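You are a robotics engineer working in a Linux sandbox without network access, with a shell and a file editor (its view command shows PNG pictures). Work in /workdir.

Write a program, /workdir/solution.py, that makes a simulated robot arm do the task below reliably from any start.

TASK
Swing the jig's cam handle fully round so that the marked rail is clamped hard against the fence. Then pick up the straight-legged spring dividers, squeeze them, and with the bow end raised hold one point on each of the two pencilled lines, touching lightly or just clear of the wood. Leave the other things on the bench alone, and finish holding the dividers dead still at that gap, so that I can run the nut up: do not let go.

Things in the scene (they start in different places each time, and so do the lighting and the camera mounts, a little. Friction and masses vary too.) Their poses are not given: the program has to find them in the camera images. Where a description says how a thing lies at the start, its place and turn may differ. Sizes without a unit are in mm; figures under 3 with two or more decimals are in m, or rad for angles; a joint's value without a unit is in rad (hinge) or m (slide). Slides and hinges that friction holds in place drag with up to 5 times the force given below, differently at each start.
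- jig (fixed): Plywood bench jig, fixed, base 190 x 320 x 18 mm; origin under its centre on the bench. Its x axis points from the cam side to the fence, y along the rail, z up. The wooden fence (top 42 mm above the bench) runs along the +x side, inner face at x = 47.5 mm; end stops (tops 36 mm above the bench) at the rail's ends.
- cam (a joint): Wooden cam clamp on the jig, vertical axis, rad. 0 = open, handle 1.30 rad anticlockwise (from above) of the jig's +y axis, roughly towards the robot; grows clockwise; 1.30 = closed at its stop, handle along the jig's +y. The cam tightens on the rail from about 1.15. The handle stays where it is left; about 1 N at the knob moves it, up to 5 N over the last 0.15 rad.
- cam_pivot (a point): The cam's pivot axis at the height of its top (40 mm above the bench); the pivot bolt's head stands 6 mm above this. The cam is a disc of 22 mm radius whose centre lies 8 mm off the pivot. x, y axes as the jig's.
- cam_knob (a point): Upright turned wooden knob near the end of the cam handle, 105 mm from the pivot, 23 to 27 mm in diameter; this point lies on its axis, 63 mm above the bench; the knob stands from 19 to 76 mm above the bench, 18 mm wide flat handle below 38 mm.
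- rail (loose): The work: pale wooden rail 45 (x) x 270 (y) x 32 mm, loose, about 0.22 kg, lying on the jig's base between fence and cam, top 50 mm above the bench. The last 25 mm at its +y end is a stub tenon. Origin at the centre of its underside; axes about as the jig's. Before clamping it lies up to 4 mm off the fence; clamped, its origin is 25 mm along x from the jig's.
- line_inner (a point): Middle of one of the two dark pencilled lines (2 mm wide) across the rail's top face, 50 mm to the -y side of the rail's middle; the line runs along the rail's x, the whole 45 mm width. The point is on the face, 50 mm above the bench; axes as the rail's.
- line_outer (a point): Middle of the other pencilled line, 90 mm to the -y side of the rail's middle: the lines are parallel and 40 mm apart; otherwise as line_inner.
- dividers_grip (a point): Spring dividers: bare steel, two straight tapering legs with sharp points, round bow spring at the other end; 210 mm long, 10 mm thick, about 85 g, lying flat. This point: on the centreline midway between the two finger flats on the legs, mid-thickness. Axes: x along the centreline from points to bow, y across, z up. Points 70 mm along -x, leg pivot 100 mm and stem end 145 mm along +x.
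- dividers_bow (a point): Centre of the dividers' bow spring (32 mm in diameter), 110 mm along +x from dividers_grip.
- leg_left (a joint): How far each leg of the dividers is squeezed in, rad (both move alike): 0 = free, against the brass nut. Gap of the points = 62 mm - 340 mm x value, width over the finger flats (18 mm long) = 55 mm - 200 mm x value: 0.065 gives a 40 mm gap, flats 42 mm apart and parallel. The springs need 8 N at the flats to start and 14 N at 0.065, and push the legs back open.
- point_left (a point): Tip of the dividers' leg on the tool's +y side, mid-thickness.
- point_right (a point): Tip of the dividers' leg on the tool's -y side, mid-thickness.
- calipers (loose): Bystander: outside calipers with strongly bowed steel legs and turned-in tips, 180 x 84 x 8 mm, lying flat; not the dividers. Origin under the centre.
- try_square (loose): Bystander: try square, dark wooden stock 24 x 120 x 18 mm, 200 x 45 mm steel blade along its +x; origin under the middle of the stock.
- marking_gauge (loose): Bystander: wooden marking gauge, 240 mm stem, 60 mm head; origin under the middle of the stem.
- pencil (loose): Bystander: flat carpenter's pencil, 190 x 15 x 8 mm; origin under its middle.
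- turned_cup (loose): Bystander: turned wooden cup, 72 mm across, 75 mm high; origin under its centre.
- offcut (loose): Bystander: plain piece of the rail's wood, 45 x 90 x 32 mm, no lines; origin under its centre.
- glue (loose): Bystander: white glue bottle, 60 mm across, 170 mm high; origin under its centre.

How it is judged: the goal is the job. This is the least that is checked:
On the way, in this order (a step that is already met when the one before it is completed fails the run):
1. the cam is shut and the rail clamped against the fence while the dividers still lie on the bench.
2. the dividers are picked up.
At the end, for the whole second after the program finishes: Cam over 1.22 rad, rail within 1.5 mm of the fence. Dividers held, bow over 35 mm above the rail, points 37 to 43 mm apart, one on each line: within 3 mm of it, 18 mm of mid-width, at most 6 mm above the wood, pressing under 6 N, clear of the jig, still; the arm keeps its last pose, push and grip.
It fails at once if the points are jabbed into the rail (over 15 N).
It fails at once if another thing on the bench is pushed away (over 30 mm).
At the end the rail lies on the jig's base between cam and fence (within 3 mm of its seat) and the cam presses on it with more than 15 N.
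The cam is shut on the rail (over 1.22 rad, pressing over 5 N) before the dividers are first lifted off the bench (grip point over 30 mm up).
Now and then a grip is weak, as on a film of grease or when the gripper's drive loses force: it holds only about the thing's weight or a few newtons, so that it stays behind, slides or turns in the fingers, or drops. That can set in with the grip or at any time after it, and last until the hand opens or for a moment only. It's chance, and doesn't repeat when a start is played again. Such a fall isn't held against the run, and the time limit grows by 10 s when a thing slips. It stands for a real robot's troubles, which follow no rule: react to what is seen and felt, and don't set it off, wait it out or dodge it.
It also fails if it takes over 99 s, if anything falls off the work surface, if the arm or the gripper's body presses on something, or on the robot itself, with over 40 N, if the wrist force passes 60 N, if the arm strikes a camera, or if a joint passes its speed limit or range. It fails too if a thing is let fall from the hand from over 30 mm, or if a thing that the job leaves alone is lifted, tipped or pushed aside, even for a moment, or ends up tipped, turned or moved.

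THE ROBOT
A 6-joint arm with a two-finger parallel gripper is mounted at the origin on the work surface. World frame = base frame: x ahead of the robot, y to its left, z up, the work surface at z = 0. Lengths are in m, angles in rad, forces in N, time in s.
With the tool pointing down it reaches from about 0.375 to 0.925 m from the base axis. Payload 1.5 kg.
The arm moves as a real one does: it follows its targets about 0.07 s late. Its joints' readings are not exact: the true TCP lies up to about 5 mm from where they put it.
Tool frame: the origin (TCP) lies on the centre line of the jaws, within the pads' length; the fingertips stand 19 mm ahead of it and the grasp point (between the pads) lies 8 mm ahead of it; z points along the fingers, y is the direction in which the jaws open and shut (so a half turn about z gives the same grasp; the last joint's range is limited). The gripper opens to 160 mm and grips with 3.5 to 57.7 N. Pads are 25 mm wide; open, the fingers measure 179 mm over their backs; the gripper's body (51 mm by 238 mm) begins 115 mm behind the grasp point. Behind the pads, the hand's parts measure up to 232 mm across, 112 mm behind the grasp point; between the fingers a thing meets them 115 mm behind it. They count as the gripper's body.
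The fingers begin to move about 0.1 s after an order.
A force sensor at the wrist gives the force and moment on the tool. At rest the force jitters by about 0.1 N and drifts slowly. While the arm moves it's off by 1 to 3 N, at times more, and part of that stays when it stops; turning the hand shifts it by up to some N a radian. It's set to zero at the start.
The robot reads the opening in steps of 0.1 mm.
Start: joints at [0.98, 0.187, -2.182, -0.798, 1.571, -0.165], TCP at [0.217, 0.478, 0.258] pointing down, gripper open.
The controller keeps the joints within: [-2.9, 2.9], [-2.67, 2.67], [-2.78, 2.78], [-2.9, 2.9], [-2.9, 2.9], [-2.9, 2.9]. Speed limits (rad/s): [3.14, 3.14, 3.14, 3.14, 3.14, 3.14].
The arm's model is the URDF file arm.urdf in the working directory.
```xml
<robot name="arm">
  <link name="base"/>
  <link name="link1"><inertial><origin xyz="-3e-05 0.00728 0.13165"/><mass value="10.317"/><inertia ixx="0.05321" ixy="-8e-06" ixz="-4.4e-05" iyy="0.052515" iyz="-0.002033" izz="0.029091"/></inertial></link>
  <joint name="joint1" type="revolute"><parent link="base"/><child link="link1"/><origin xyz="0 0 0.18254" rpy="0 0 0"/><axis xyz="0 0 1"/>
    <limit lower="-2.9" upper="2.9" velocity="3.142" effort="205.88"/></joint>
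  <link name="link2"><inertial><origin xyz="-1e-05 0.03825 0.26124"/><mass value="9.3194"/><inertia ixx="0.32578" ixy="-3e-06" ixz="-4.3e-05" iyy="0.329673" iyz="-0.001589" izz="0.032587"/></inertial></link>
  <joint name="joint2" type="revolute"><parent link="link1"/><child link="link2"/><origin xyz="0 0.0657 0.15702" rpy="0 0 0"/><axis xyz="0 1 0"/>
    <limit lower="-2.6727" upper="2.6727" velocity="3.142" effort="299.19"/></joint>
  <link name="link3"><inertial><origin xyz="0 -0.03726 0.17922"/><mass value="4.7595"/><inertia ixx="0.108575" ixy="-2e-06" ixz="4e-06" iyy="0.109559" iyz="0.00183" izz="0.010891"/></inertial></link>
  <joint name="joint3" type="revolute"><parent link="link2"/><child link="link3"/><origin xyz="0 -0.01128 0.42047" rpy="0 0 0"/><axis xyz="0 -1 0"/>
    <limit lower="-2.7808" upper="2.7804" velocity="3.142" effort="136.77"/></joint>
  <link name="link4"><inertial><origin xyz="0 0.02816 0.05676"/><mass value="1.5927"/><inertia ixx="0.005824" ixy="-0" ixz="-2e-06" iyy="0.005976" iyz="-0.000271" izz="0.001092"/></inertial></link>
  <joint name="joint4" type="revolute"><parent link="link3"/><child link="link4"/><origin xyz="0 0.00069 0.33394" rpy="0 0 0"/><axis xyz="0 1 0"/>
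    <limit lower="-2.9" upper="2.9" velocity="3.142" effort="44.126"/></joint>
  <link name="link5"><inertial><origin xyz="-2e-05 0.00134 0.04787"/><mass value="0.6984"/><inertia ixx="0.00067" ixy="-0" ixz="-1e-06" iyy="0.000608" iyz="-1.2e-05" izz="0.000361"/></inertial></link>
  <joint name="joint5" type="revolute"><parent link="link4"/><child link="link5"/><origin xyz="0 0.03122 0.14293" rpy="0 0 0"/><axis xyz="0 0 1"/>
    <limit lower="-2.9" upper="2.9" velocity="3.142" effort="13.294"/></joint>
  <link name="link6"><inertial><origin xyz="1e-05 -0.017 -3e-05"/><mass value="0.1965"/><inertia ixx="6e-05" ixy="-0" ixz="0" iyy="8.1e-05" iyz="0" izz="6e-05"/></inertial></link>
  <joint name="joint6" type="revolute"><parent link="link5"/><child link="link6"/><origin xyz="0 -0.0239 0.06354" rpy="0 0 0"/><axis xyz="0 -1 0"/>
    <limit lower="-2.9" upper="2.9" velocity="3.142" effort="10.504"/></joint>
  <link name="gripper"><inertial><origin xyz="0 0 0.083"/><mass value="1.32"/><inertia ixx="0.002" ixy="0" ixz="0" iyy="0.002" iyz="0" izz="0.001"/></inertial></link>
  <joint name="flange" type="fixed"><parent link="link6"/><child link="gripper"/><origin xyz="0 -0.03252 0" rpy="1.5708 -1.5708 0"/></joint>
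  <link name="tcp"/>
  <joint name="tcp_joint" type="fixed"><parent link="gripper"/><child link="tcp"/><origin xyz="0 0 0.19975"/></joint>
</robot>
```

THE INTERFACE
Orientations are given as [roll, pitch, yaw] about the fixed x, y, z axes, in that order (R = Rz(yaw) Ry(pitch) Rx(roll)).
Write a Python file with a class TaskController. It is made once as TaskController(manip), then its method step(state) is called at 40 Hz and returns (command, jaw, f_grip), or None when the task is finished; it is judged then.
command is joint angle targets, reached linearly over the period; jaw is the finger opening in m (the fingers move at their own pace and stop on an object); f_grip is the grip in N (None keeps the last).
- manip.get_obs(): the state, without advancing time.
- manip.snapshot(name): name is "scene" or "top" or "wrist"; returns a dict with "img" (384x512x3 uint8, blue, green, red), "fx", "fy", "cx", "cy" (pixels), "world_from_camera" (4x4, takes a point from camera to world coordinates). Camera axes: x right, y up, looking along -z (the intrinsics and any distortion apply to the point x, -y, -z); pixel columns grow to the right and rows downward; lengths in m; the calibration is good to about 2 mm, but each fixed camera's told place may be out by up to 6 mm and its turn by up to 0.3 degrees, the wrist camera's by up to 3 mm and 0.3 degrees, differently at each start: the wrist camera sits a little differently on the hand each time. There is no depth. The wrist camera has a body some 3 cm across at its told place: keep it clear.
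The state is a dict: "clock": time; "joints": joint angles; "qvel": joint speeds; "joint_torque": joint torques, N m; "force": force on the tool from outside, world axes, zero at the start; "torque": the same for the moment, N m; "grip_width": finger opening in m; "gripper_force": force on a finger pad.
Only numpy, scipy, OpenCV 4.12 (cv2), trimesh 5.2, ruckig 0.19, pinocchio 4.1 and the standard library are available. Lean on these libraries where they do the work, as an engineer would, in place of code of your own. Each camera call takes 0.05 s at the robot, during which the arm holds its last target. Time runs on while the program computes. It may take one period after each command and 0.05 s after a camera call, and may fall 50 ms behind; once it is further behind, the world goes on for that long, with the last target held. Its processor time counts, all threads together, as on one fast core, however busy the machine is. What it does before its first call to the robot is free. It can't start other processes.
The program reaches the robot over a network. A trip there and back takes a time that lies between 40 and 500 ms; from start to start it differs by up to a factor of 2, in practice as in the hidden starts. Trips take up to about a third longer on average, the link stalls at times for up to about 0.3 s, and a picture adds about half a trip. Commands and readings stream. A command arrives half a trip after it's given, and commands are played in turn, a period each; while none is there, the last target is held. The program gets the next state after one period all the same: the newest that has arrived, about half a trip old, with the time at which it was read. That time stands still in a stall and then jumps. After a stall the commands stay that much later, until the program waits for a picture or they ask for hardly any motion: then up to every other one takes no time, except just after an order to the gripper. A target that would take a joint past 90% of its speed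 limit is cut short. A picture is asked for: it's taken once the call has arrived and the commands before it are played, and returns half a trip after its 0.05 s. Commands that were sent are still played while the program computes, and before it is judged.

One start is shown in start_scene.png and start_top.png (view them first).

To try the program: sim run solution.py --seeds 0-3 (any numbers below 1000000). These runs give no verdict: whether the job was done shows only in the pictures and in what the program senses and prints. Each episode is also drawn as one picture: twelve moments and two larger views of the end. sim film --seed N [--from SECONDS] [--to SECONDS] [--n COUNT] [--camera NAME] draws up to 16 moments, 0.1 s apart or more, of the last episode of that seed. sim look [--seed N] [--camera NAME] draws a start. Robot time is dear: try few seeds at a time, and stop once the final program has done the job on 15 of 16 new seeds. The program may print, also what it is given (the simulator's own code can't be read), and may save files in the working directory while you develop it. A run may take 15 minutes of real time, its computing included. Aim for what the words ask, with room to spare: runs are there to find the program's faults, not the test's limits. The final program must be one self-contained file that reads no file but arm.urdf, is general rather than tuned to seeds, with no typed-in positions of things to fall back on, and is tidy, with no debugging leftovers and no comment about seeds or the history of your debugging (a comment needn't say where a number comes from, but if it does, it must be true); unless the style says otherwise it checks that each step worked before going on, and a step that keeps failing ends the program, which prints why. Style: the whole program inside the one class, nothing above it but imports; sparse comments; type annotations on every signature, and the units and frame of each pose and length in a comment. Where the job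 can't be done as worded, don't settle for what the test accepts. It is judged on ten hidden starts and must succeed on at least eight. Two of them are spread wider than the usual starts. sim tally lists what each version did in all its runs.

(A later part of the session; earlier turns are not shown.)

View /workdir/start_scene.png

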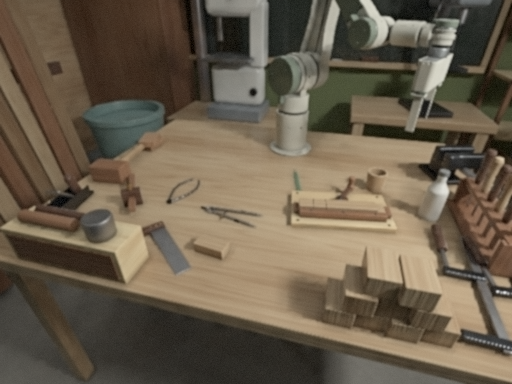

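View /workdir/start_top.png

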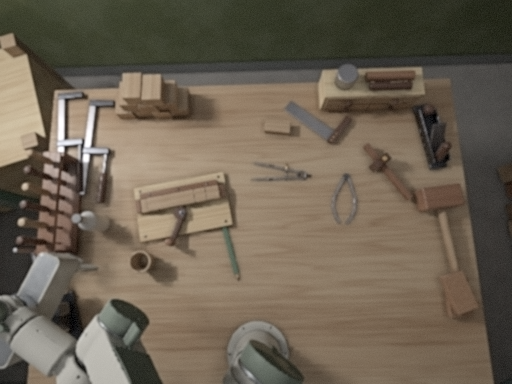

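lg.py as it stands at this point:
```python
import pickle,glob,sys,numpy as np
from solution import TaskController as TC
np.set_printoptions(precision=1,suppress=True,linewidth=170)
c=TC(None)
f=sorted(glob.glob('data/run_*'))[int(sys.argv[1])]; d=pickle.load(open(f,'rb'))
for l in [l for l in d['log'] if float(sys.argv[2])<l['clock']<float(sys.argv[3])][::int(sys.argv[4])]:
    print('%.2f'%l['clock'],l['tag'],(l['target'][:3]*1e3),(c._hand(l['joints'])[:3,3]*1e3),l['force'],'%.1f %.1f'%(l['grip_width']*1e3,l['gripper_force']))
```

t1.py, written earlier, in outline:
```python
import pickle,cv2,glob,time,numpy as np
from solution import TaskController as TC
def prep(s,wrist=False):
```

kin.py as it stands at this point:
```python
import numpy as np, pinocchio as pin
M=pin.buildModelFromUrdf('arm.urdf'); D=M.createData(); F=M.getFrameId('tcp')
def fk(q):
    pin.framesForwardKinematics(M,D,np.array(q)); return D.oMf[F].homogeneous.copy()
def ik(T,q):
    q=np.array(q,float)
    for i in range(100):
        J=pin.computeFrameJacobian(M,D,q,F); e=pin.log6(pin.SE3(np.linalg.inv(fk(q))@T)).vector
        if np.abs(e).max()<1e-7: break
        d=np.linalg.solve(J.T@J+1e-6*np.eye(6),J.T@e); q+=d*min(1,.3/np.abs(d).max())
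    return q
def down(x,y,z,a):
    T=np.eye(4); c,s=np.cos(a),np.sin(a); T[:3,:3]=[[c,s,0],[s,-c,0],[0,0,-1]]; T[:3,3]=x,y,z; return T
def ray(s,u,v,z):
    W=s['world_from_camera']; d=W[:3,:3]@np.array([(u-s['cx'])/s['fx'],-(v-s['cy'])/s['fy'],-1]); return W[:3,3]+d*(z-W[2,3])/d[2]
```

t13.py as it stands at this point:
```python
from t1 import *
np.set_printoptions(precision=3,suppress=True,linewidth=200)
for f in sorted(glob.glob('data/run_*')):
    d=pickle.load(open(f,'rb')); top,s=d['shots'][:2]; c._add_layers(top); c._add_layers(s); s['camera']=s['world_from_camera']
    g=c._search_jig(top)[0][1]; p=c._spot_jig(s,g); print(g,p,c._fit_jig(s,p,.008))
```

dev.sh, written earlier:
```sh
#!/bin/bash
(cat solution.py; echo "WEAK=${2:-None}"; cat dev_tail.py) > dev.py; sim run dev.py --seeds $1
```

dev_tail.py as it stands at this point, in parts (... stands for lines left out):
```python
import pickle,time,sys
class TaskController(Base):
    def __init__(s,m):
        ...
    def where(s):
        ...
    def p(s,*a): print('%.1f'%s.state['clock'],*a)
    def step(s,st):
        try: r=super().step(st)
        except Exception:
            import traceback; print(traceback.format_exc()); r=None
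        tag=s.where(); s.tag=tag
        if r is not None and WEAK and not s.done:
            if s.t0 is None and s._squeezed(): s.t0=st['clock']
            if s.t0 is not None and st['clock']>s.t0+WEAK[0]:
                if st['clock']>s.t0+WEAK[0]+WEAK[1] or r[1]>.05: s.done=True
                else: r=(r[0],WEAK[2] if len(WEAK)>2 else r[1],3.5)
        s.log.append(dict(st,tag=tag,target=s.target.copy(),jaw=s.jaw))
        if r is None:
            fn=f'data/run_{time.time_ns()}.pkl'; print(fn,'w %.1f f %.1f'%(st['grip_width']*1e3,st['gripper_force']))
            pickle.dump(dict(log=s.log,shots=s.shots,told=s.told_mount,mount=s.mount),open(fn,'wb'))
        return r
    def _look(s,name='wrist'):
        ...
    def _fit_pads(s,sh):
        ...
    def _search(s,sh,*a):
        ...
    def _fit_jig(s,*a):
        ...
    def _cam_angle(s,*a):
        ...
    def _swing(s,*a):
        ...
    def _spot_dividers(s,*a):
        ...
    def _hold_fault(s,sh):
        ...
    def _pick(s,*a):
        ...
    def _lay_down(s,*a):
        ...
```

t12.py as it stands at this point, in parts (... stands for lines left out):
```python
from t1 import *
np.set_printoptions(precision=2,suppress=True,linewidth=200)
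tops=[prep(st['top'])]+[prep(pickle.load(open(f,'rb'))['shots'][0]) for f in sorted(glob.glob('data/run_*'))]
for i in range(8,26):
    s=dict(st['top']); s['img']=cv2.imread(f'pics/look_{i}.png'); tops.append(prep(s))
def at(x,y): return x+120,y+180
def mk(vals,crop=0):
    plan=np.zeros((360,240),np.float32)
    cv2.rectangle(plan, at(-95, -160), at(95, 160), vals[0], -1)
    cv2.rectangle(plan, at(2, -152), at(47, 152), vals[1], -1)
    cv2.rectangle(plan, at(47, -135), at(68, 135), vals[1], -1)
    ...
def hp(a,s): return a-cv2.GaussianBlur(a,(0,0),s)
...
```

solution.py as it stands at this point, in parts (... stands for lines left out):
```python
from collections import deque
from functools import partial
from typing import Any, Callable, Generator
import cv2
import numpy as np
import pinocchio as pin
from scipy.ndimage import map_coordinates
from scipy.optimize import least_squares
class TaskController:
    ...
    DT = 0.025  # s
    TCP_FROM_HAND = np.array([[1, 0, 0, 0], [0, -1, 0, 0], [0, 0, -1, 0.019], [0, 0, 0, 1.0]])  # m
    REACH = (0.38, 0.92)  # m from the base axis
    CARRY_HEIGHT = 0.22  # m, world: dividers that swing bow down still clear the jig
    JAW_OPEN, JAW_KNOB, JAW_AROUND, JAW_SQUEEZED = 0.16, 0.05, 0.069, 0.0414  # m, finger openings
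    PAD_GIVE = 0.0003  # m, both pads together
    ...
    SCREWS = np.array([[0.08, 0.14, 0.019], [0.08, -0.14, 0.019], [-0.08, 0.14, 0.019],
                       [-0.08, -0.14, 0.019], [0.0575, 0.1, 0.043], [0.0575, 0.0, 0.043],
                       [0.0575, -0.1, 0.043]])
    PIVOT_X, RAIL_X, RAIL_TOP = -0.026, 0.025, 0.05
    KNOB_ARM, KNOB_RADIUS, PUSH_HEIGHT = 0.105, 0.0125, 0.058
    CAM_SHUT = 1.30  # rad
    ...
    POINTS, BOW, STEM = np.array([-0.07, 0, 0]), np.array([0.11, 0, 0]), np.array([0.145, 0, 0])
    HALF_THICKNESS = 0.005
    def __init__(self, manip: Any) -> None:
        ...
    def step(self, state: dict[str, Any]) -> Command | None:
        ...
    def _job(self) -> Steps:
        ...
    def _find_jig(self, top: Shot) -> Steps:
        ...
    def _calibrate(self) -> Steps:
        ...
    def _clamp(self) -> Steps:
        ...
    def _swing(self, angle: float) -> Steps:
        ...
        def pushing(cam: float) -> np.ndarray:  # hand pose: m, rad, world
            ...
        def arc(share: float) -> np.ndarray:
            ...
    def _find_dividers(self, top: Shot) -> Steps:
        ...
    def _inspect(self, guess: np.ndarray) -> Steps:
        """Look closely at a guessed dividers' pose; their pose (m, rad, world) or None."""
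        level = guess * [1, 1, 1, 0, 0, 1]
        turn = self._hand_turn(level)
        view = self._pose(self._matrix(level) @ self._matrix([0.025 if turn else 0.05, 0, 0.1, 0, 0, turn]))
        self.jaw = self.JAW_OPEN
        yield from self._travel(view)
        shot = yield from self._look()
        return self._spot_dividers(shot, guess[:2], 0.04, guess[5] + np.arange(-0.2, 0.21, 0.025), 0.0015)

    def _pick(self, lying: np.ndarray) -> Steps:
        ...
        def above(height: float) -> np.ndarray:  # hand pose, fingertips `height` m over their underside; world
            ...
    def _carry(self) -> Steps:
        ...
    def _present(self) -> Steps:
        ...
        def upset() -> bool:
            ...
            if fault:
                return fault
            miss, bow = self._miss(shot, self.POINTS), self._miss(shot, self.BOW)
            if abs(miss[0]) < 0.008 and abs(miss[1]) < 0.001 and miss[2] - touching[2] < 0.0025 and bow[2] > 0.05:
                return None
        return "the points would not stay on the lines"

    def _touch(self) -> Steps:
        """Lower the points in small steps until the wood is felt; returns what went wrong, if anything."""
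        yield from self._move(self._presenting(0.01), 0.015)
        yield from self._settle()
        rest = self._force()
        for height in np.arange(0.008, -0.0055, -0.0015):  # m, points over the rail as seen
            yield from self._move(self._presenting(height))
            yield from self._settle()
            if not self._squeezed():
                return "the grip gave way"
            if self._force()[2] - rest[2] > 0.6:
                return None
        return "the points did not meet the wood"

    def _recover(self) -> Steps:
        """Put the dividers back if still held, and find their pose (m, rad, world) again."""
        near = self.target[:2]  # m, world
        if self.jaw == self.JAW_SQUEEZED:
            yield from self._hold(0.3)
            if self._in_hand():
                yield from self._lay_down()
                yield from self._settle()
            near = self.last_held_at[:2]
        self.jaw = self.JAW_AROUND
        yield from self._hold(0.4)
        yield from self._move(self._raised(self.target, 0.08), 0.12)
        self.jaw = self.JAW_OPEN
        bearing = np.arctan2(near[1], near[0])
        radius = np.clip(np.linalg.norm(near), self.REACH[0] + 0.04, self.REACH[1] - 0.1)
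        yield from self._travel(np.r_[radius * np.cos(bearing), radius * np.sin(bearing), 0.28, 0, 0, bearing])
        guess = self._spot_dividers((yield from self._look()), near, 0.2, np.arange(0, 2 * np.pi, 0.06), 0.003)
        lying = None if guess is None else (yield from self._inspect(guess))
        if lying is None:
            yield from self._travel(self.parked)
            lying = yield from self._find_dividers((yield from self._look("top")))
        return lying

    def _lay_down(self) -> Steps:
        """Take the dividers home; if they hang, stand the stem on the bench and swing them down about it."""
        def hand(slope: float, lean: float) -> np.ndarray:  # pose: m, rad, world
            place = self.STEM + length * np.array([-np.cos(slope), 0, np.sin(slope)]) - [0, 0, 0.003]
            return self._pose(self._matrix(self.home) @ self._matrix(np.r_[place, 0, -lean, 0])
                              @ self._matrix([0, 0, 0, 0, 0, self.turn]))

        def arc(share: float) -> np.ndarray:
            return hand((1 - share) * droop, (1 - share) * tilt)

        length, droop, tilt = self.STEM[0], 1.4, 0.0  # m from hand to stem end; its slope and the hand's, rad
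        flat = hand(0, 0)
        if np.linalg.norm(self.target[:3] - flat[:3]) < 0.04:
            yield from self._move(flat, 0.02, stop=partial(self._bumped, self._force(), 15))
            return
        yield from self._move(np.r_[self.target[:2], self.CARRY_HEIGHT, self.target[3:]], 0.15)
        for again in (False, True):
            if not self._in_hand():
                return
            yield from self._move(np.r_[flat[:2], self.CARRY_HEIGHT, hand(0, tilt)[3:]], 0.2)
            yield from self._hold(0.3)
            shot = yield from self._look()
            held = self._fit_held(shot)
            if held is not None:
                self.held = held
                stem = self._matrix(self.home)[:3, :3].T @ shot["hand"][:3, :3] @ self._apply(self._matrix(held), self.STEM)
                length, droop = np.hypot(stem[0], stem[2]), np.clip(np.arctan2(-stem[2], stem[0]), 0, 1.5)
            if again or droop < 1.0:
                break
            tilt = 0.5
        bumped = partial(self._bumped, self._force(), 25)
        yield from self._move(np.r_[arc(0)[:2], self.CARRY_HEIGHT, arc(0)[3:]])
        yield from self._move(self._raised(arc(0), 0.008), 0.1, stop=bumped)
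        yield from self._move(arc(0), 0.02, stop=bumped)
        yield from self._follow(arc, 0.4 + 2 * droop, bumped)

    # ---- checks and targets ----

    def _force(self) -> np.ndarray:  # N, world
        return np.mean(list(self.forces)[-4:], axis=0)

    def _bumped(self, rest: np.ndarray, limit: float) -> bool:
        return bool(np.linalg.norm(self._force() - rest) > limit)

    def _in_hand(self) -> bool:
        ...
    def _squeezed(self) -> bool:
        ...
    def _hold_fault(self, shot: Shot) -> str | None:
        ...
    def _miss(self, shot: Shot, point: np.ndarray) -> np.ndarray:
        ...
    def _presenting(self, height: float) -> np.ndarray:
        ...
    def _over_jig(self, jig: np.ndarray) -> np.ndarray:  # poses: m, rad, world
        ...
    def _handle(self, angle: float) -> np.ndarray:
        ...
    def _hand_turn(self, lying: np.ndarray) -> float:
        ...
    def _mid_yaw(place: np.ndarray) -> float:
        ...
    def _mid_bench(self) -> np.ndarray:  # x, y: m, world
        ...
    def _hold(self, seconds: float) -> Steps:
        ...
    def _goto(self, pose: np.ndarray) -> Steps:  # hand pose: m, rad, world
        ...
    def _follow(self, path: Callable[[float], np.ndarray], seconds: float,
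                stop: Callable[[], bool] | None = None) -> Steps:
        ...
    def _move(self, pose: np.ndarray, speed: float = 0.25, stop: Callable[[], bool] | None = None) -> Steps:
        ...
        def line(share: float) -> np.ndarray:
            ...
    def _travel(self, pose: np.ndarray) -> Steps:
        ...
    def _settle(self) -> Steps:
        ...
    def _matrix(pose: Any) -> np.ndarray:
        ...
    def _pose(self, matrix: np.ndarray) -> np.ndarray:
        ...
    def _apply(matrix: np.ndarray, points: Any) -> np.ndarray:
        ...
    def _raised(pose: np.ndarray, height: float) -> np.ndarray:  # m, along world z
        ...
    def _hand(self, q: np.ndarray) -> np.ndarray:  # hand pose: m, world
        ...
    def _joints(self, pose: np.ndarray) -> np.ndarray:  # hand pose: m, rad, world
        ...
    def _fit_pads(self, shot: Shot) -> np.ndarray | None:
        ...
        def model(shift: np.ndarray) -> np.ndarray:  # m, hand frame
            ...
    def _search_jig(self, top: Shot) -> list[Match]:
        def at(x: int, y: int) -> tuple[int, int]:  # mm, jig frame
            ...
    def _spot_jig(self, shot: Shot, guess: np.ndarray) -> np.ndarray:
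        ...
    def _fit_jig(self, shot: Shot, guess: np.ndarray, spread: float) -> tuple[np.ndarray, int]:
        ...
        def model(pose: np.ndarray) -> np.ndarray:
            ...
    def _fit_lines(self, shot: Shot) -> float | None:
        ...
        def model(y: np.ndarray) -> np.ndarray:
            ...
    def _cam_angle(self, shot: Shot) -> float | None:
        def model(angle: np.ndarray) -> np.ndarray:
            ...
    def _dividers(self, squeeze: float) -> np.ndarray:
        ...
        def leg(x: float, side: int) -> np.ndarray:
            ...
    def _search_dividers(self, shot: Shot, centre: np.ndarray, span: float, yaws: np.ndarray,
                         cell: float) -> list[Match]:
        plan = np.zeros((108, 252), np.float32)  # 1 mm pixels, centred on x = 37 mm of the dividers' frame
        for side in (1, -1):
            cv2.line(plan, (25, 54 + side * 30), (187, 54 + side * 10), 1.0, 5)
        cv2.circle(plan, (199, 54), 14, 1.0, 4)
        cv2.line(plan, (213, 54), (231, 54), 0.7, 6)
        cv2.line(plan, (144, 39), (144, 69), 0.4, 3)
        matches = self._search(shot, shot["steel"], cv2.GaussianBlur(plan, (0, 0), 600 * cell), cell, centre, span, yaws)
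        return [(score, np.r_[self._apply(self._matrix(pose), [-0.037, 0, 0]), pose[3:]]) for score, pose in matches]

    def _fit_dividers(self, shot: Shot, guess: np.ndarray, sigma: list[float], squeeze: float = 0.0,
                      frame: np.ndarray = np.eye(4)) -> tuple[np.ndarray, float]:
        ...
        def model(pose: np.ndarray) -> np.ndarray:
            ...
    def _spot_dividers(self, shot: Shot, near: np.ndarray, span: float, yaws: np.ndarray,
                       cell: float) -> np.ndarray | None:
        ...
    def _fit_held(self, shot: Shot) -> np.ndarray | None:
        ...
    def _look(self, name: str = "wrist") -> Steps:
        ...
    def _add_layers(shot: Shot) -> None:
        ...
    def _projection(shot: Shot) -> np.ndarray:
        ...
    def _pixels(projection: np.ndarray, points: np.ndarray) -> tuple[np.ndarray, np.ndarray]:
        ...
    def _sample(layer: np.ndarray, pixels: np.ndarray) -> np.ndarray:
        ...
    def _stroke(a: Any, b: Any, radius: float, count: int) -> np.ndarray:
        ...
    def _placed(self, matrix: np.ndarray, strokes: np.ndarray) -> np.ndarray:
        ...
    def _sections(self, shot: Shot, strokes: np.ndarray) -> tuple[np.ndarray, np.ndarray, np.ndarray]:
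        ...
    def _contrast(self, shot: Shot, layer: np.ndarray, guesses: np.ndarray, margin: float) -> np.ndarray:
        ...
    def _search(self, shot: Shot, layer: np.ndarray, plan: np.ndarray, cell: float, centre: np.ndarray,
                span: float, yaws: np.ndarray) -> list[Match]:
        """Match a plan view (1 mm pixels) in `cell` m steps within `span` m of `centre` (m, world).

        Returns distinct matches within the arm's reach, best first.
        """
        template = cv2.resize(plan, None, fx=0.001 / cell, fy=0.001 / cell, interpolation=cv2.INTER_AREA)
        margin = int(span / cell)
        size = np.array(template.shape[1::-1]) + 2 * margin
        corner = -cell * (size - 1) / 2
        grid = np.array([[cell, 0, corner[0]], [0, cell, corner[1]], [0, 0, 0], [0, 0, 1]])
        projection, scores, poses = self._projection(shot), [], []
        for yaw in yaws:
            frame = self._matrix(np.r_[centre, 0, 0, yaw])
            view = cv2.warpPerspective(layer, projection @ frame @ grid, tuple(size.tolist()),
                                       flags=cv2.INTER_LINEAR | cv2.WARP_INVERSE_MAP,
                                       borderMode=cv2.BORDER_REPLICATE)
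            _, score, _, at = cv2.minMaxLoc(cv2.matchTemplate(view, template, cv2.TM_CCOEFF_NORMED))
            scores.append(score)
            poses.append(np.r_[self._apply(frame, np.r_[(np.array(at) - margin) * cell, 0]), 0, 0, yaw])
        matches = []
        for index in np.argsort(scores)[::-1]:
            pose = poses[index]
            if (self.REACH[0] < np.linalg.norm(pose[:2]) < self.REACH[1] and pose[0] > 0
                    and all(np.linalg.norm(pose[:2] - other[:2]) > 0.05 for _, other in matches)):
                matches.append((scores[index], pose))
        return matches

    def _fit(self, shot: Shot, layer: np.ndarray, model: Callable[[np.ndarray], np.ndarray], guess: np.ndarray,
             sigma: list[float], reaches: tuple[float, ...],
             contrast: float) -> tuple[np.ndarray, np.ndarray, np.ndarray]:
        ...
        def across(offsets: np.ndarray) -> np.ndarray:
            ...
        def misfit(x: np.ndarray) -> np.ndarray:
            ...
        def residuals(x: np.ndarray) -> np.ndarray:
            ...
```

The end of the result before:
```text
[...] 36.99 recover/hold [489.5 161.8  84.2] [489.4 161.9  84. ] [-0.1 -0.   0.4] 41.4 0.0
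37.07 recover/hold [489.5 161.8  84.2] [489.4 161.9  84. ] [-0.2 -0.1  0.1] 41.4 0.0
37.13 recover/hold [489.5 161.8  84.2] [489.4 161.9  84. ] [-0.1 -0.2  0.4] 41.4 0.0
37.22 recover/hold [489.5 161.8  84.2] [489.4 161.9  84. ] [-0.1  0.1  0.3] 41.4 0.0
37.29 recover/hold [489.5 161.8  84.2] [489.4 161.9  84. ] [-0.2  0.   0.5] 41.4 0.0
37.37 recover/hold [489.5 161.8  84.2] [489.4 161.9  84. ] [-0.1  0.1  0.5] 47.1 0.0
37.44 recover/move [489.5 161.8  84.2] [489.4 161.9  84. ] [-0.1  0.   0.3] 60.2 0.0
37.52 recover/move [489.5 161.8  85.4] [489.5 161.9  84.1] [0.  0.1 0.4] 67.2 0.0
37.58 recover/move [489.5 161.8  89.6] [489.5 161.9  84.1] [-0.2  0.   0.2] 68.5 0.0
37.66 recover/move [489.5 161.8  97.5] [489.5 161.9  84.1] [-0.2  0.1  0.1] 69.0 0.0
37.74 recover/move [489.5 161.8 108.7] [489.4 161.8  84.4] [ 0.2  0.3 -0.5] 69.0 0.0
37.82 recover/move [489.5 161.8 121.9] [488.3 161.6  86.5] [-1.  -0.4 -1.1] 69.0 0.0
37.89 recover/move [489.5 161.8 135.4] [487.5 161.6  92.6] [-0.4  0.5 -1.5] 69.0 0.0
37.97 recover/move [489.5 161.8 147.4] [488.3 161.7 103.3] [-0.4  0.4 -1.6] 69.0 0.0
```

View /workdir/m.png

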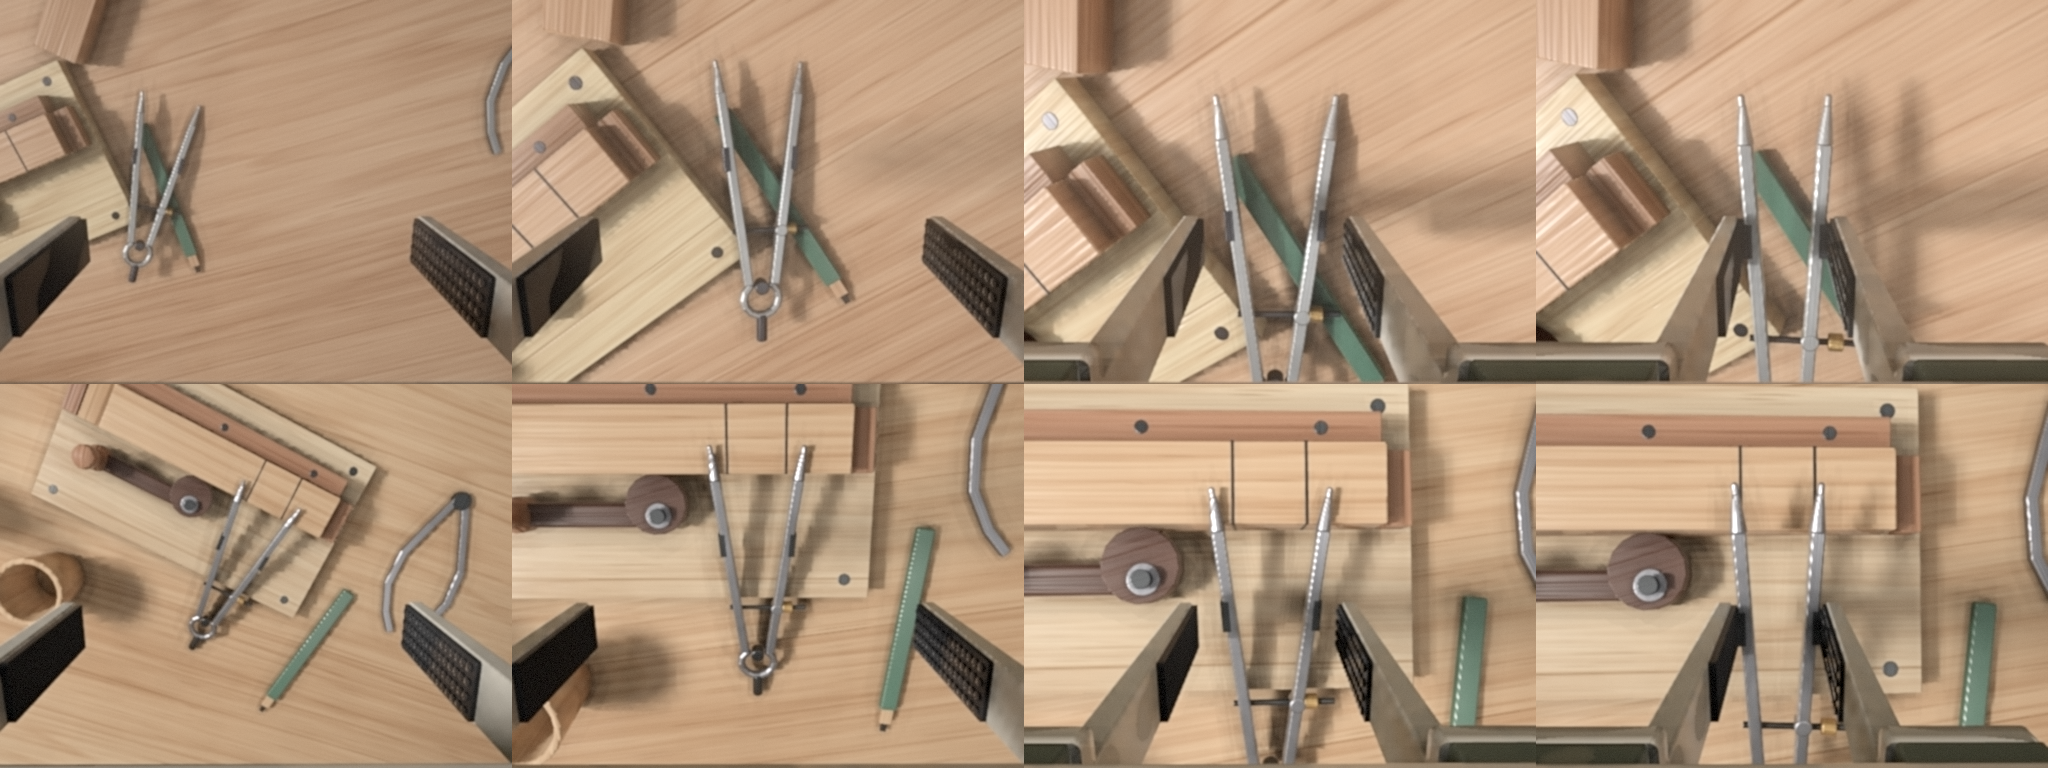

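```bash
cd /workdir; sed -i 's/else r\[1\],3.5)/else r[1],WEAK[3] if len(WEAK)>3 else 3.5)/' dev_tail.py; ./dev.sh 11 "(3.8,99,.0545,40)" | sed -n '1,2p;11,$p'
```

```text
seed 11: ran (71.38 s, 0.53 s of it while the program computed)
  peaks (forces smoothed over 0.04 s; joint_speed as a share of its limit): {'wrist_N': 24.18, 'joint_speed': 0.6}
    16.4 cam 1.288
    16.4 search [0.65, 0.48, 0.48] [ 0.54 -0.28  0.01  0.    0.    4.08]
    20.1 spot [ 579.67 -247.36   10.21    0.03    0.72 4054.48]
    29.0 held [  -1.52    0.43    5.22    0.31  -13.26 3141.19] miss [  41.35 -235.46  -19.12] w 41.7 
    29.0 pick zmin 1.4 fmax 16.5
    30.8 held [  -1.48    0.41    4.54   -0.05   -9.07 3140.75] miss [  40.77 -235.63  171.02] w 41.7 
    33.0 held [  -1.48    0.41    4.54   -0.05   -9.07 3140.75] miss [  4.59   0.24 172.27] w 54.6 the grip gave way
    Attempt 1: the grip gave way.
    33.3 lay down
    39.8 laid
    44.7 spot [ 576.9  -247.31    6.51    0.13    0.33 4051.21]
    47.9 spot [ 578.68 -248.62    9.91    0.08    0.67 4052.51]
    56.9 held [  -1.55    0.43    5.09    0.26  -11.77 3140.58] miss [  40.8  -237.09  -19.17] w 41.7 
    56.9 pick zmin 0.7 fmax 24.7
    58.7 held [  -1.52    0.41    4.95   -0.08  -23.76 3140.21] miss [  40.19 -237.49  170.4 ] w 41.7 
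    60.9 held [  -1.98    0.64    4.92    0.32   -4.4  3143.53] miss [  4.18   0.76 173.02] w 41.7 
    62.9 jig [ 619.75  119.69    1.9     0.57   -0.89 -210.59] 3
    62.9 held [  -1.98    0.68    4.97    0.25   -4.58 3143.19] miss [ 9.26  0.15 19.04] w 41.7 
    68.6 held [  -2.07    0.67    5.09    0.02   11.27 3142.63] miss [0.64 0.03 3.26] w 41.7 
    69.9 held [  -1.84    0.67    5.19    0.15   -4.29 3142.8 ] miss [ 0.02 -0.15  3.72] w 41.7 
    Done: the rail is clamped and the dividers are held on the lines.
    data/run_1799217220611345308.pkl w 41.7 f 13.7
seed 11 drawn, picture: /workdir/pics/film_18_11.png
1 run
```

```bash
cd /workdir; python - <<'E'
import pickle,cv2,numpy as np
d=pickle.load(open('data/run_1799217220611345308.pkl','rb'));S=d['shots']; i=[k for k,s in enumerate(S) if s['tag'].startswith('recover')][0]
print([(s['tag'],s['held'].round(3)) for s in S[i-1:i+3]])
cv2.imwrite('m.png',np.hstack([s['img'] for s in S[i-1:i+3]]))
E
python lg.py -1 36.5 41 8;python lg.py -1 52 56 5
```

View /workdir/m.png

```text
[('carry/look', array([-1.000e-03,  0.000e+00,  5.000e-03, -0.000e+00, -9.000e-03,
        3.141e+00])), ('recover/lay_down', array([-1.000e-03,  0.000e+00,  5.000e-03, -0.000e+00, -9.000e-03,
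        3.141e+00])), ('recover/look', array([1.000e-03, 1.000e-03, 1.000e-03, 1.100e-02, 6.730e-01, 3.144e+00])), ('recover/inspect', array([1.000e-03, 1.000e-03, 1.000e-03, 1.100e-02, 6.730e-01, 3.144e+00]))]
36.52 recover/lay_down [ 559.3 -272.3  219.4] [ 562.9 -267.6  220.1] [-0.  -0.3 -0.6] 54.6 7.7
36.72 recover/lay_down [ 559.3 -272.3  207.8] [ 559.  -273.2  220.2] [ 0.2  0.  -0.8] 54.6 7.7
36.91 recover/lay_down [ 559.3 -272.3  179. ] [ 560.3 -273.6  217.4] [-0.  -0.7  0.3] 54.6 7.7
37.11 recover/lay_down [ 559.3 -272.3  142.7] [ 559.6 -272.7  193.8] [ 0.2 -0.3 -0.4] 54.6 7.7
37.31 recover/lay_down [ 559.3 -272.3  114. ] [ 559.3 -272.5  158. ] [-0.5  0.9  0.2] 54.6 7.7
37.52 recover/lay_down [ 559.3 -272.3  102.3] [ 558.6 -272.1  121.5] [-1.  -0.8 -1.9] 54.6 7.7
37.72 recover/lay_down [ 559.3 -272.3  101. ] [ 558.5 -272.1  102.7] [-0.4 -0.2 -1.7] 54.6 7.7
37.92 recover/lay_down [ 559.3 -272.3   95. ] [ 559.9 -272.8  102. ] [ 0.1 -0.3 -0.1] 54.6 7.7
38.11 recover/lay_down [ 559.4 -272.3   93.7] [ 560.5 -273.    99.6] [-0.7 -0.  -0.4] 54.6 7.7
38.32 recover/lay_down [ 560.4 -270.9   91.4] [ 558.8 -272.    92.9] [-0.   0.2 -1. ] 54.6 7.8
38.52 recover/lay_down [ 563.8 -266.6   83.8] [ 559.7 -271.9   93.2] [-0.   0.1 -0.3] 54.6 7.8
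38.71 recover/lay_down [ 568.7 -260.2   70. ] [ 561.9 -268.8   88.1] [-0.1 -0.7 -0.1] 54.6 7.8
38.90 recover/lay_down [ 573.5 -254.    51.7] [ 566.5 -263.3   77.3] [ 0.5  0.9 -0.1] 54.6 7.8
39.11 recover/lay_down [ 576.8 -249.8   32.4] [ 571.8 -256.2   59.5] [ 0.4 -1.   0.9] 54.6 7.8
39.31 recover/lay_down [ 578.1 -248.    16.6] [ 575.6 -251.    39.9] [0.1 0.8 0.8] 54.6 7.8
39.43 recover/lay_down [ 578.4 -247.6    7.2] [ 577.  -249.1   28.2] [ 0.7  0.6 -0.3] 54.6 7.8
39.71 recover/lay_down [ 578.5 -247.6    4.4] [ 577.5 -247.7   13.1] [-1.8  0.8  0.3] 54.6 7.8
39.92 recover/settle [ 578.5 -247.6    4.3] [ 578.1 -247.5    5.7] [-0.9 -0.5 -0.7] 54.6 7.8
40.12 recover/settle [ 578.5 -247.6    4.3] [ 578.5 -247.7    4.4] [-0.1  0.2 -0.1] 54.6 7.8
40.31 recover/hold [ 578.5 -247.6    4.3] [ 578.6 -247.7    4.4] [-0.2 -0.1 -0.1] 54.6 7.8
40.51 recover/hold [ 578.5 -247.6    4.3] [ 578.6 -247.7    4.4] [-0.1  0.1 -0.3] 54.6 7.8
40.71 recover/move [ 578.5 -247.6    4.8] [ 578.7 -247.7    4.5] [-0.   0.   0.1] 67.8 0.0
40.92 recover/move [ 578.5 -247.6   21.1] [ 578.6 -247.7    4.4] [-0.1 -0.2  0.1] 69.0 0.0
52.01 pick/pick [ 578.4 -247.8    7.5] [ 578.4 -247.8    8.3] [-0.3  0.  -0.1] 69.0 0.0
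52.13 pick/pick [ 578.4 -247.8    7.1] [ 578.4 -247.8    7.9] [-0.2 -0.1  0.1] 69.0 0.0
52.26 pick/pick [ 578.4 -247.8    6.7] [ 578.4 -247.8    7.5] [ 0.1 -0.2  0.2] 69.0 0.0
52.38 pick/pick [ 578.4 -247.8    6.3] [ 578.4 -247.8    7.2] [ 0.  -0.2  0. ] 69.0 0.0
52.50 pick/pick [ 578.4 -247.8    6. ] [ 578.4 -247.8    6.8] [ 0.1  0.2 -0.1] 69.0 0.0
52.63 pick/pick [ 578.4 -247.8    5.6] [ 578.4 -247.8    6.4] [ 0.1  0.1 -0.2] 69.0 0.0
52.76 pick/pick [ 578.4 -247.8    5.2] [ 578.4 -247.8    6. ] [-0.  -0.1 -0.1] 69.0 0.0
52.88 pick/pick [ 578.4 -247.8    4.8] [ 578.4 -247.8    5.7] [ 0.  -0.1 -0.1] 69.0 0.0
53.01 pick/pick [ 578.4 -247.8    4.5] [ 578.4 -247.8    5.3] [-0.  -0.   0.1] 69.0 0.0
53.12 pick/pick [ 578.4 -247.8    4.1] [ 578.4 -247.8    4.9] [-0.2 -0.1  0.1] 69.0 0.0
53.26 pick/pick [ 578.4 -247.8    3.7] [ 578.4 -247.8    4.5] [-0.  -0.3  0.2] 69.0 0.0
53.38 pick/pick [ 578.4 -247.8    3.3] [ 578.4 -247.8    4.2] [-0.2 -0.1  0.4] 69.0 0.0
53.50 pick/pick [ 578.4 -247.8    3. ] [ 578.4 -247.8    3.8] [-0.6 -0.1  0.5] 69.0 0.0
53.58 pick/pick [ 578.4 -247.8    2.6] [ 578.4 -247.8    3.6] [-0.4 -0.1  0.3] 69.0 0.0
53.58 pick/pick [ 578.4 -247.8    2.2] [ 578.4 -247.8    3.6] [-0.4 -0.1  0.3] 69.0 0.0
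53.88 pick/pick [ 578.4 -247.8    1.8] [ 578.4 -247.8    3. ] [-0.5  0.1  0.1] 69.0 0.0
54.01 pick/pick [ 578.4 -247.8    1.5] [ 578.4 -247.8    2.9] [-0.3  0.3  0.3] 69.0 0.0
54.13 pick/pick [ 578.4 -247.8    1.1] [ 578.4 -247.8    2.6] [-0.2 -0.1  0.4] 69.0 0.0
54.26 pick/pick [ 578.4 -247.8    0.7] [ 578.4 -247.8    2.4] [-2.7  1.4  4.1] 69.0 1.9
54.38 pick/pick [ 578.4 -247.8    0.7] [ 578.5 -247.8    2.3] [-5.2  3.   7.9] 69.0 3.9
54.51 pick/pick [ 578.4 -247.8    1.3] [ 578.5 -247.9    2.3] [-8.1  4.6 12.5] 69.0 6.1
54.63 pick/pick [ 578.4 -247.8    3. ] [ 578.5 -247.9    2.2] [-11.1   6.1  16.5] 68.8 8.1
54.76 pick/pick [ 578.4 -247.8    3.3] [ 578.6 -247.9    2.2] [-13.3   6.9  19.7] 68.8 9.7
54.88 pick/pick [ 578.4 -247.8    3.3] [ 578.6 -247.9    2.2] [-12.8   6.9  18.7] 68.8 9.3
55.00 pick/pick [ 578.4 -247.8    3.3] [ 578.7 -247.9    2.5] [ 0.6 -0.1 -0.4] 69.0 0.0
55.13 pick/pick [ 578.4 -247.8    3.3] [ 578.7 -247.8    3. ] [ 0.  -0.2  0.2] 69.0 0.0
55.26 pick/pick [ 578.4 -247.8    3.3] [ 578.5 -247.7    2.9] [-0.2  0.   0.3] 69.0 0.0
55.38 pick/pick [ 578.4 -247.8    3.3] [ 578.6 -247.8    3.2] [-0.3 -0.1  0.2] 69.0 0.0
55.50 pick/pick [ 578.4 -247.8    3.3] [ 578.6 -247.8    3.3] [-0.2  0.   0.4] 69.0 0.0
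55.63 pick/pick [ 578.4 -247.8    3.3] [ 578.7 -247.8    3.4] [-0.3  0.   0.7] 54.9 8.1
55.75 pick/pick [ 578.4 -247.8    3.3] [ 578.7 -247.8    3.4] [-0.2 -0.   0.5] 42.9 13.0
55.88 pick/pick [ 578.4 -247.8    4. ] [ 578.7 -247.8    3.4] [-0.  -0.   0.4] 41.7 13.7
```

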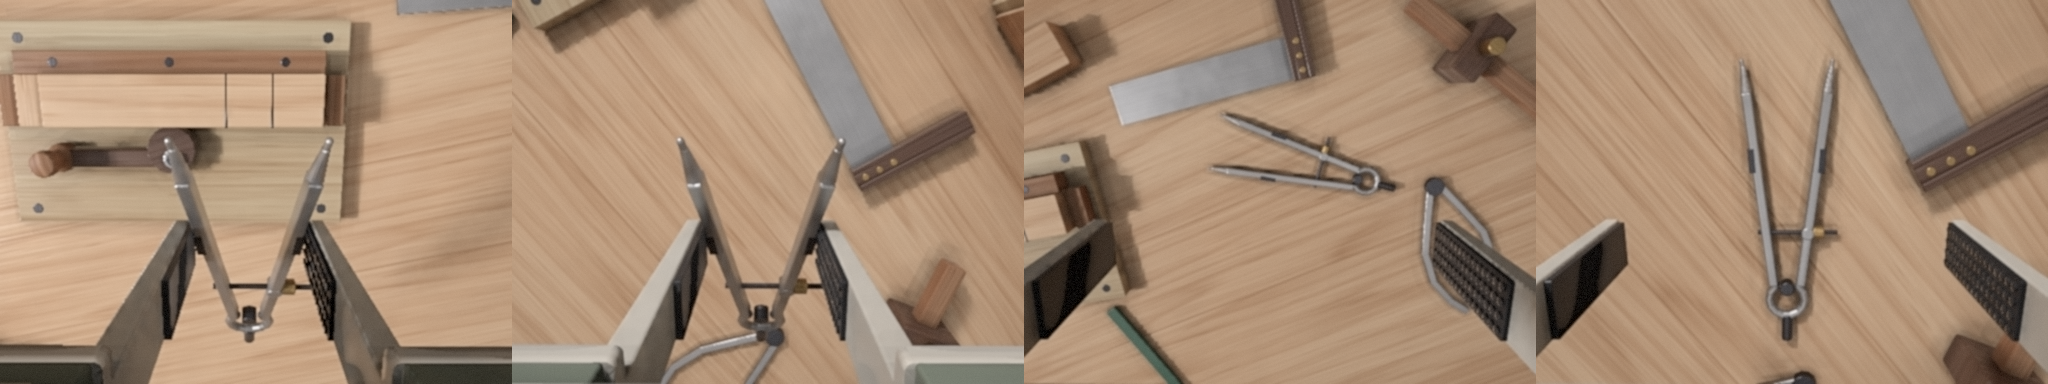

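```bash
cd /workdir; cat > t14.py <<'E'
import pickle,glob,numpy as np,sys
np.set_printoptions(precision=2,suppress=True,linewidth=200)
for f in sorted(glob.glob('data/run_*'))[int(sys.argv[1]):]:
    L=pickle.load(open(f,'rb'))['log']; r=[]
    for i in range(10,len(L)-1):
        if L[i]['tag'].startswith('present') and L[i]['target'][2]==L[i-8]['target'][2] and (L[i+1]['target'][2]!=L[i]['target'][2] or i==len(L)-2):
            r.append(np.mean([l['force'][2] for l in L[i-2:i+2]]))
    if len(r)>1: print(np.array(r)-r[1])
E
python t14.py 1
```

```text
[-0.17  0.   -0.09  0.07  0.    0.36  1.62  0.  ]
[ 0.03  0.    0.01 -0.14  0.02  0.9   0.04]
[-0.8   0.    0.07 -0.12 -0.03 -0.12 -0.14  0.81 -0.12]
[ 0.05  0.   -0.15 -0.21 -0.32  0.03  0.96 -0.07]
[-0.22  0.    0.3   0.25  0.1   0.39  1.61  0.58]
[ 0.47  0.   -0.07 -0.05  0.15  0.24  2.12  0.48]
[-0.45  0.   -0.36  0.06 -0.43 -0.22  1.37  0.12]
[-0.03  0.    0.05  0.11  0.12  0.26  0.39  2.04  0.2 ]
[-0.36  0.   -0.15 -0.55 -0.44 -0.29  1.44 -0.37]
[-0.13  0.    0.26  0.19  0.19  0.03  0.86  0.19]
[ 0.04  0.   -0.24 -0.17 -0.41 -0.08 -0.22  0.45 -0.04]
[-0.49  0.   -0.2   0.03 -0.13  0.06  1.67 -0.09]
```

```bash
cd /workdir; python - <<'E'
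s=open('solution.py').read()
def rep(a,b):
    global s
    assert s.count(a)==1,(a,s.count(a)); s=s.replace(a,b)
def block(a,b,new): rep(s[s.index(a):s.index(b)],new)
block("    def _touch","    def _recover",'''    def _touch(self) -> Steps:
        """Lower the points in small steps until the wood is felt; returns what went wrong, if anything."""
        lifts = []  # N, upward force on the tool; the first two are taken in the air
        for height in (0.01, 0.007, *np.arange(0.004, -0.0075, -0.0015)):  # m, points over the rail as seen
            yield from self._move(self._presenting(height), 0.015)
            yield from self._settle()
            yield from self._hold(0.15)
            if not self._squeezed():
                return "the grip gave way"
            lifts.append(self._force(8)[2])
            rise = np.array(lifts) - np.mean(lifts[:2])
            if len(lifts) > 2 and (rise[-1] > 1.2 or rise[-2:].min() > 0.5):
                return None
        return "the points did not meet the wood"

''')
rep('''    def _force(self) -> np.ndarray:  # N, world
        return np.mean(list(self.forces)[-4:], axis=0)''','''    def _force(self, readings: int = 4) -> np.ndarray:  # N, world
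        return np.mean(list(self.forces)[-readings:], axis=0)''')
block("        self.jaw = self.JAW_OPEN\n        bearing","    def _lay_down",'''        lying = None
        if np.linalg.norm(near - self.home[:2]) < 0.03:
            lying = yield from self._inspect(self.home)
        if lying is None:
            self.jaw = self.JAW_OPEN
            bearing = np.arctan2(near[1], near[0])
            radius = np.clip(np.linalg.norm(near), self.REACH[0] + 0.04, self.REACH[1] - 0.1)  # m
            yield from self._travel(np.r_[radius * np.cos(bearing), radius * np.sin(bearing), 0.28, 0, 0, bearing])
            guess = self._spot_dividers((yield from self._look()), near, 0.2, np.arange(0, 2 * np.pi, 0.06), 0.003)
            lying = None if guess is None else (yield from self._inspect(guess))
        if lying is None:
            yield from self._travel(self.parked)
            lying = yield from self._find_dividers((yield from self._look("top")))
        return lying

''')
rep('''        matches = self._search(shot, shot["steel"], cv2.GaussianBlur(plan, (0, 0), 600 * cell), cell, centre, span, yaws)
''','''        size = 2 * int(0.011 * shot["fx"] / shot["camera"][2, 3]) + 1  # pixels: steel wider than this is left out
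        layer = cv2.morphologyEx(shot["steel"], cv2.MORPH_TOPHAT, np.ones((size, size), np.uint8))
        matches = self._search(shot, layer, cv2.GaussianBlur(plan, (0, 0), 600 * cell), cell, centre, span, yaws)
''')
open('solution.py','w').write(s)
E
cat > t15.py <<'E'
from t1 import *
np.set_printoptions(precision=2,suppress=True,linewidth=200)
tops=[prep(pickle.load(open(f,'rb'))['shots'][0]) for f in sorted(glob.glob('data/run_*'))]
for i in range(8,26):
    s=dict(st['top']); s['img']=cv2.imread(f'pics/look_{i}.png'); tops.append(prep(s))
for s in tops:
    d=c._search_dividers(s,np.array([.65,0,.005]),.5,np.arange(0,6.28,.06),.003); print('%.2f/%.2f'%(d[0][0],d[1][0]),d[0][1][[0,1,5]],end=' | ')
print()
o=c._fit_dividers
def fd(*a):
    r=o(*a); print('   ',r[0],round(r[1],2)); return r
c._fit_dividers=fd
S=pickle.load(open('data/run_1799217078365254997.pkl','rb'))['shots']; s=[s for s in S if s['tag'].startswith('recover')][0]; c._add_layers(s)
import kin
s['world_from_camera']=s['camera']; p=kin.ray(s,425,185,.005); print('calipers',c._spot_dividers(s,p[:2],.04,np.arange(0,6.28,.06),.0015))
t=time.process_time();print(c._spot_dividers(s,np.array([.49,.16]),.2,np.arange(0,6.28,.06),.003),time.process_time()-t)
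S=pickle.load(open('data/run_1799216991132434927.pkl','rb'))['shots']; s=[s for s in S if s['tag'].startswith('recover')][0]; c._add_layers(s)
print(c._spot_dividers(s,np.array([.49,-.1]),.2,np.arange(0,6.28,.06),.003))
E
python t15.py
```

```text
1.00/1.00 [ 0.67 -0.49  6.12] | 1.00/1.00 [ 0.72 -0.5   6.06] | 1.00/1.00 [ 0.72 -0.46  6.  ] | 1.00/1.00 [ 0.36 -0.11  6.24] | 1.00/1.00 [ 0.63 -0.47  6.  ] | 1.00/1.00 [ 0.76 -0.03  6.24] | 1.00/1.00 [0.36 0.11 6.18] | 1.00/1.00 [ 0.36 -0.11  6.24] | 1.00/1.00 [ 0.72 -0.49  5.88] | 1.00/1.00 [ 0.29 -0.32  6.24] | 1.00/1.00 [ 0.71 -0.48  5.94] | 1.00/1.00 [ 0.29 -0.32  6.24] | 1.00/1.00 [ 0.71 -0.48  5.94] | 1.00/1.00 [ 0.31 -0.18  6.12] | 1.00/1.00 [ 0.72 -0.45  6.12] | 1.00/1.00 [ 0.78 -0.15  6.24] | 1.00/1.00 [ 0.57 -0.45  6.24] | 1.00/1.00 [ 0.68 -0.44  6.  ] | 1.00/1.00 [ 0.73 -0.48  5.82] | 1.00/1.00 [ 0.34 -0.14  5.82] | 1.00/1.00 [ 0.63 -0.41  6.24] | 1.00/1.00 [ 0.28 -0.25  6.24] | 1.00/1.00 [ 0.6  -0.47  6.  ] | 1.00/1.00 [0.32 0.29 6.24] | 1.00/1.00 [ 0.32 -0.16  6.18] | 1.00/1.00 [ 0.31 -0.16  6.18] | 1.00/1.00 [0.34 0.08 6.06] | 1.00/1.00 [ 0.67 -0.42  6.12] | 1.00/1.00 [ 0.34 -0.19  6.06] | 1.00/1.00 [ 0.71 -0.49  6.  ] | 1.00/1.00 [ 0.35 -0.14  6.24] | 1.00/1.00 [ 0.67 -0.1   6.24] | 
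    [ 0.52 -0.07  0.01 -0.    0.    0.24] 0.18
    [ 0.44 -0.05  0.    0.    0.    0.43] 0.14
    [ 0.63 -0.07  0.02  0.02 -0.14  3.31] 0.23
    [ 0.48 -0.    0.02  0.06  0.02  5.89] 0.18
    [ 0.55 -0.07  0.06  0.   -0.03  3.31] 0.24
    [ 0.48  0.01  0.05 -0.06  0.14  5.85] 0.23
calipers None
    [0.34 0.26 0.01 0.   0.   3.48] 0.0
    [0.48 0.16 0.01 0.   0.   3.01] 0.58
    [ 0.48  0.16  0.04 -0.03  0.25  3.  ] 0.99
    [0.7  0.08 0.03 0.   0.   4.86] 0.0
    [ 0.48  0.16  0.04 -0.03  0.25  3.  ] 0.99
    [0.69 0.08 0.06 0.   0.   4.92] 0.0
[ 0.48  0.16  0.04 -0.03  0.25  3.  ] 0.48104461199999804
    [ 0.41 -0.17  0.01  0.    0.    6.12] 0.0
    [ 0.3  -0.21  0.01  0.    0.    5.82] 0.0
    [ 0.4  -0.15  0.03  0.    0.    6.18] 0.0
    [ 0.61 -0.28  0.03  0.    0.    6.12] 0.0
    [ 0.43 -0.17  0.06  0.    0.    6.24] 0.0
    [ 0.32 -0.2   0.06  0.    0.    6.  ] 0.0
None
```

```bash
cd /workdir; python - <<'E'
s=open('solution.py').read()
def rep(a,b):
    global s
    assert s.count(a)==1,(a,s.count(a)); s=s.replace(a,b)
rep('''        projection, scores, poses = self._projection(shot), [], []
''','''        dither = 0.02 * (np.indices(size[::-1]).sum(axis=0) % 2).astype(np.float32)  # or blank areas match anything
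        projection, scores, poses = self._projection(shot), [], []
''')
rep("cv2.matchTemplate(view, template","cv2.matchTemplate(view + dither, template")
open('solution.py','w').write(s)
E
python t15.py; python t13.py | cut -c1-60,105-
```

```text
0.78/0.46 [ 0.46 -0.26  1.68] | 0.80/0.50 [ 0.51 -0.38  3.9 ] | 0.79/0.50 [ 0.5  -0.31  0.66] | 0.79/0.50 [ 0.63 -0.12  4.02] | 0.74/0.51 [ 0.56 -0.22  6.18] | 0.78/0.51 [ 0.46 -0.17  4.92] | 0.78/0.50 [ 0.46 -0.24  0.3 ] | 0.79/0.50 [ 0.63 -0.12  4.02] | 0.77/0.53 [ 0.48 -0.28  5.16] | 0.75/0.50 [ 0.5  -0.29  1.62] | 0.75/0.47 [ 0.53 -0.24  3.  ] | 0.75/0.50 [ 0.5  -0.29  1.62] | 0.75/0.47 [ 0.53 -0.24  3.  ] | 0.78/0.50 [ 0.57 -0.25  4.08] | 0.77/0.41 [ 0.5  -0.12  5.94] | 0.79/0.38 [ 0.48 -0.27  1.8 ] | 0.78/0.51 [ 0.38 -0.39  5.04] | 0.77/0.48 [ 0.52 -0.33  1.8 ] | 0.80/0.52 [ 0.52 -0.38  4.02] | 0.75/0.48 [ 0.58 -0.2   0.42] | 0.72/0.51 [ 0.42 -0.31  0.36] | 0.75/0.47 [ 0.42 -0.36  0.06] | 0.75/0.49 [ 0.53 -0.22  0.66] | 0.77/0.48 [ 0.5  -0.3   1.38] | 0.75/0.51 [ 0.56 -0.2   5.82] | 0.76/0.51 [ 0.56 -0.24  0.9 ] | 0.76/0.52 [ 0.49 -0.15  6.24] | 0.78/0.51 [ 0.52 -0.3   2.52] | 0.76/0.49 [ 0.56 -0.24  0.78] | 0.80/0.50 [ 0.48 -0.28  5.28] | 0.75/0.50 [ 0.47 -0.27  5.52] | 0.74/0.47 [ 0.5  -0.34  2.82] | 
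    [ 0.52 -0.07  0.01 -0.    0.    0.24] 0.18
    [ 0.44 -0.05  0.    0.    0.    0.43] 0.14
    [ 0.63 -0.07  0.02  0.02 -0.14  3.31] 0.23
    [ 0.48 -0.    0.02  0.06  0.02  5.89] 0.18
    [ 0.55 -0.07  0.06  0.   -0.03  3.31] 0.24
    [ 0.48  0.01  0.05 -0.06  0.14  5.85] 0.23
calipers None
    [0.48 0.16 0.01 0.   0.   3.01] 0.58
    [ 0.45  0.12  0.   -0.   -0.    6.1 ] 0.36
    [ 0.48  0.16  0.04 -0.03  0.25  3.  ] 0.99
    [ 0.43  0.13  0.03  0.   -0.01  6.1 ] 0.33
    [ 0.48  0.16  0.04 -0.03  0.25  3.  ] 0.99
    [ 0.41  0.04  0.05 -0.03 -0.02  2.75] 0.34
[ 0.48  0.16  0.04 -0.03  0.25  3.  ] 0.6779194299999993
    [ 0.52 -0.04  0.03  0.   -0.    2.61] 0.94
    [ 0.5   0.02  0.01 -0.    0.    5.75] 0.39
    [ 0.52 -0.04  0.03 -0.01 -0.03  2.61] 0.94
    [0.51 0.01 0.03 0.   0.01 5.75] 0.39
    [ 0.52 -0.04  0.03 -0.01 -0.03  2.61] 0.94
    [0.44 0.13 0.05 0.16 0.06 2.72] 0.31
[ 0.52 -0.04  0.03  0.   -0.    2.61]
[0.524 0.113 0.035 0.    0.    0.02 ] [ 0.53   0.107  0.    ,  0.003,  0.001, -0.001,  0.002]), 7)
[ 0.592  0.07   0.035  0.     0.    -0.16 ] [ 0.586  0.07    0.07 ,  0.002,  0.   , -0.001, -0.186]), 7)
[0.61  0.199 0.035 0.    0.    0.02 ] [ 0.613  0.205  0.    ,  0.004,  0.001, -0.   ,  0.001]), 7)
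[0.598 0.245 0.035 0.    0.    0.08 ] [0.601 0.248 0.    0. 05,  0.001, -0.   ,  0.05 ]), 7)
[ 0.641  0.064  0.035  0.     0.    -0.04 ] [ 0.65   0.061   0.062,  0.   ,  0.001, -0.001, -0.008]), 7)
[ 0.51   0.211  0.035  0.     0.    -0.1  ] [ 0.516  0.211   0.21 ,  0.003,  0.001,  0.   , -0.122]), 7)
[ 0.625  0.187  0.035  0.     0.    -0.1  ] [ 0.631  0.19    0.19 ,  0.002,  0.001, -0.001, -0.101]), 7)
[0.598 0.245 0.035 0.    0.    0.08 ] [0.601 0.248 0.    0. 05,  0.001, -0.   ,  0.05 ]), 7)
[0.629 0.036 0.035 0.    0.    0.02 ] [ 0.629  0.039  0.    ,  0.003, -0.   , -0.001, -0.006]), 7)
[0.54  0.176 0.035 0.    0.    0.08 ] [0.54  0.173 0.    0. 03,  0.   , -0.001,  0.112]), 7)
[ 0.536  0.225  0.035  0.     0.    -0.16 ] [ 0.536  0.231   0.231,  0.001,  0.001, -0.   , -0.141]), 7)
[0.54  0.176 0.035 0.    0.    0.08 ] [0.54  0.173 0.    0. 03,  0.   , -0.001,  0.112]), 7)
[ 0.536  0.225  0.035  0.     0.    -0.16 ] [ 0.536  0.231   0.231,  0.001,  0.001, -0.   , -0.141]), 7)
[ 0.611  0.119  0.035  0.     0.    -0.22 ] [ 0.617  0.119   0.119,  0.001, -0.   , -0.   , -0.212]), 7)
```

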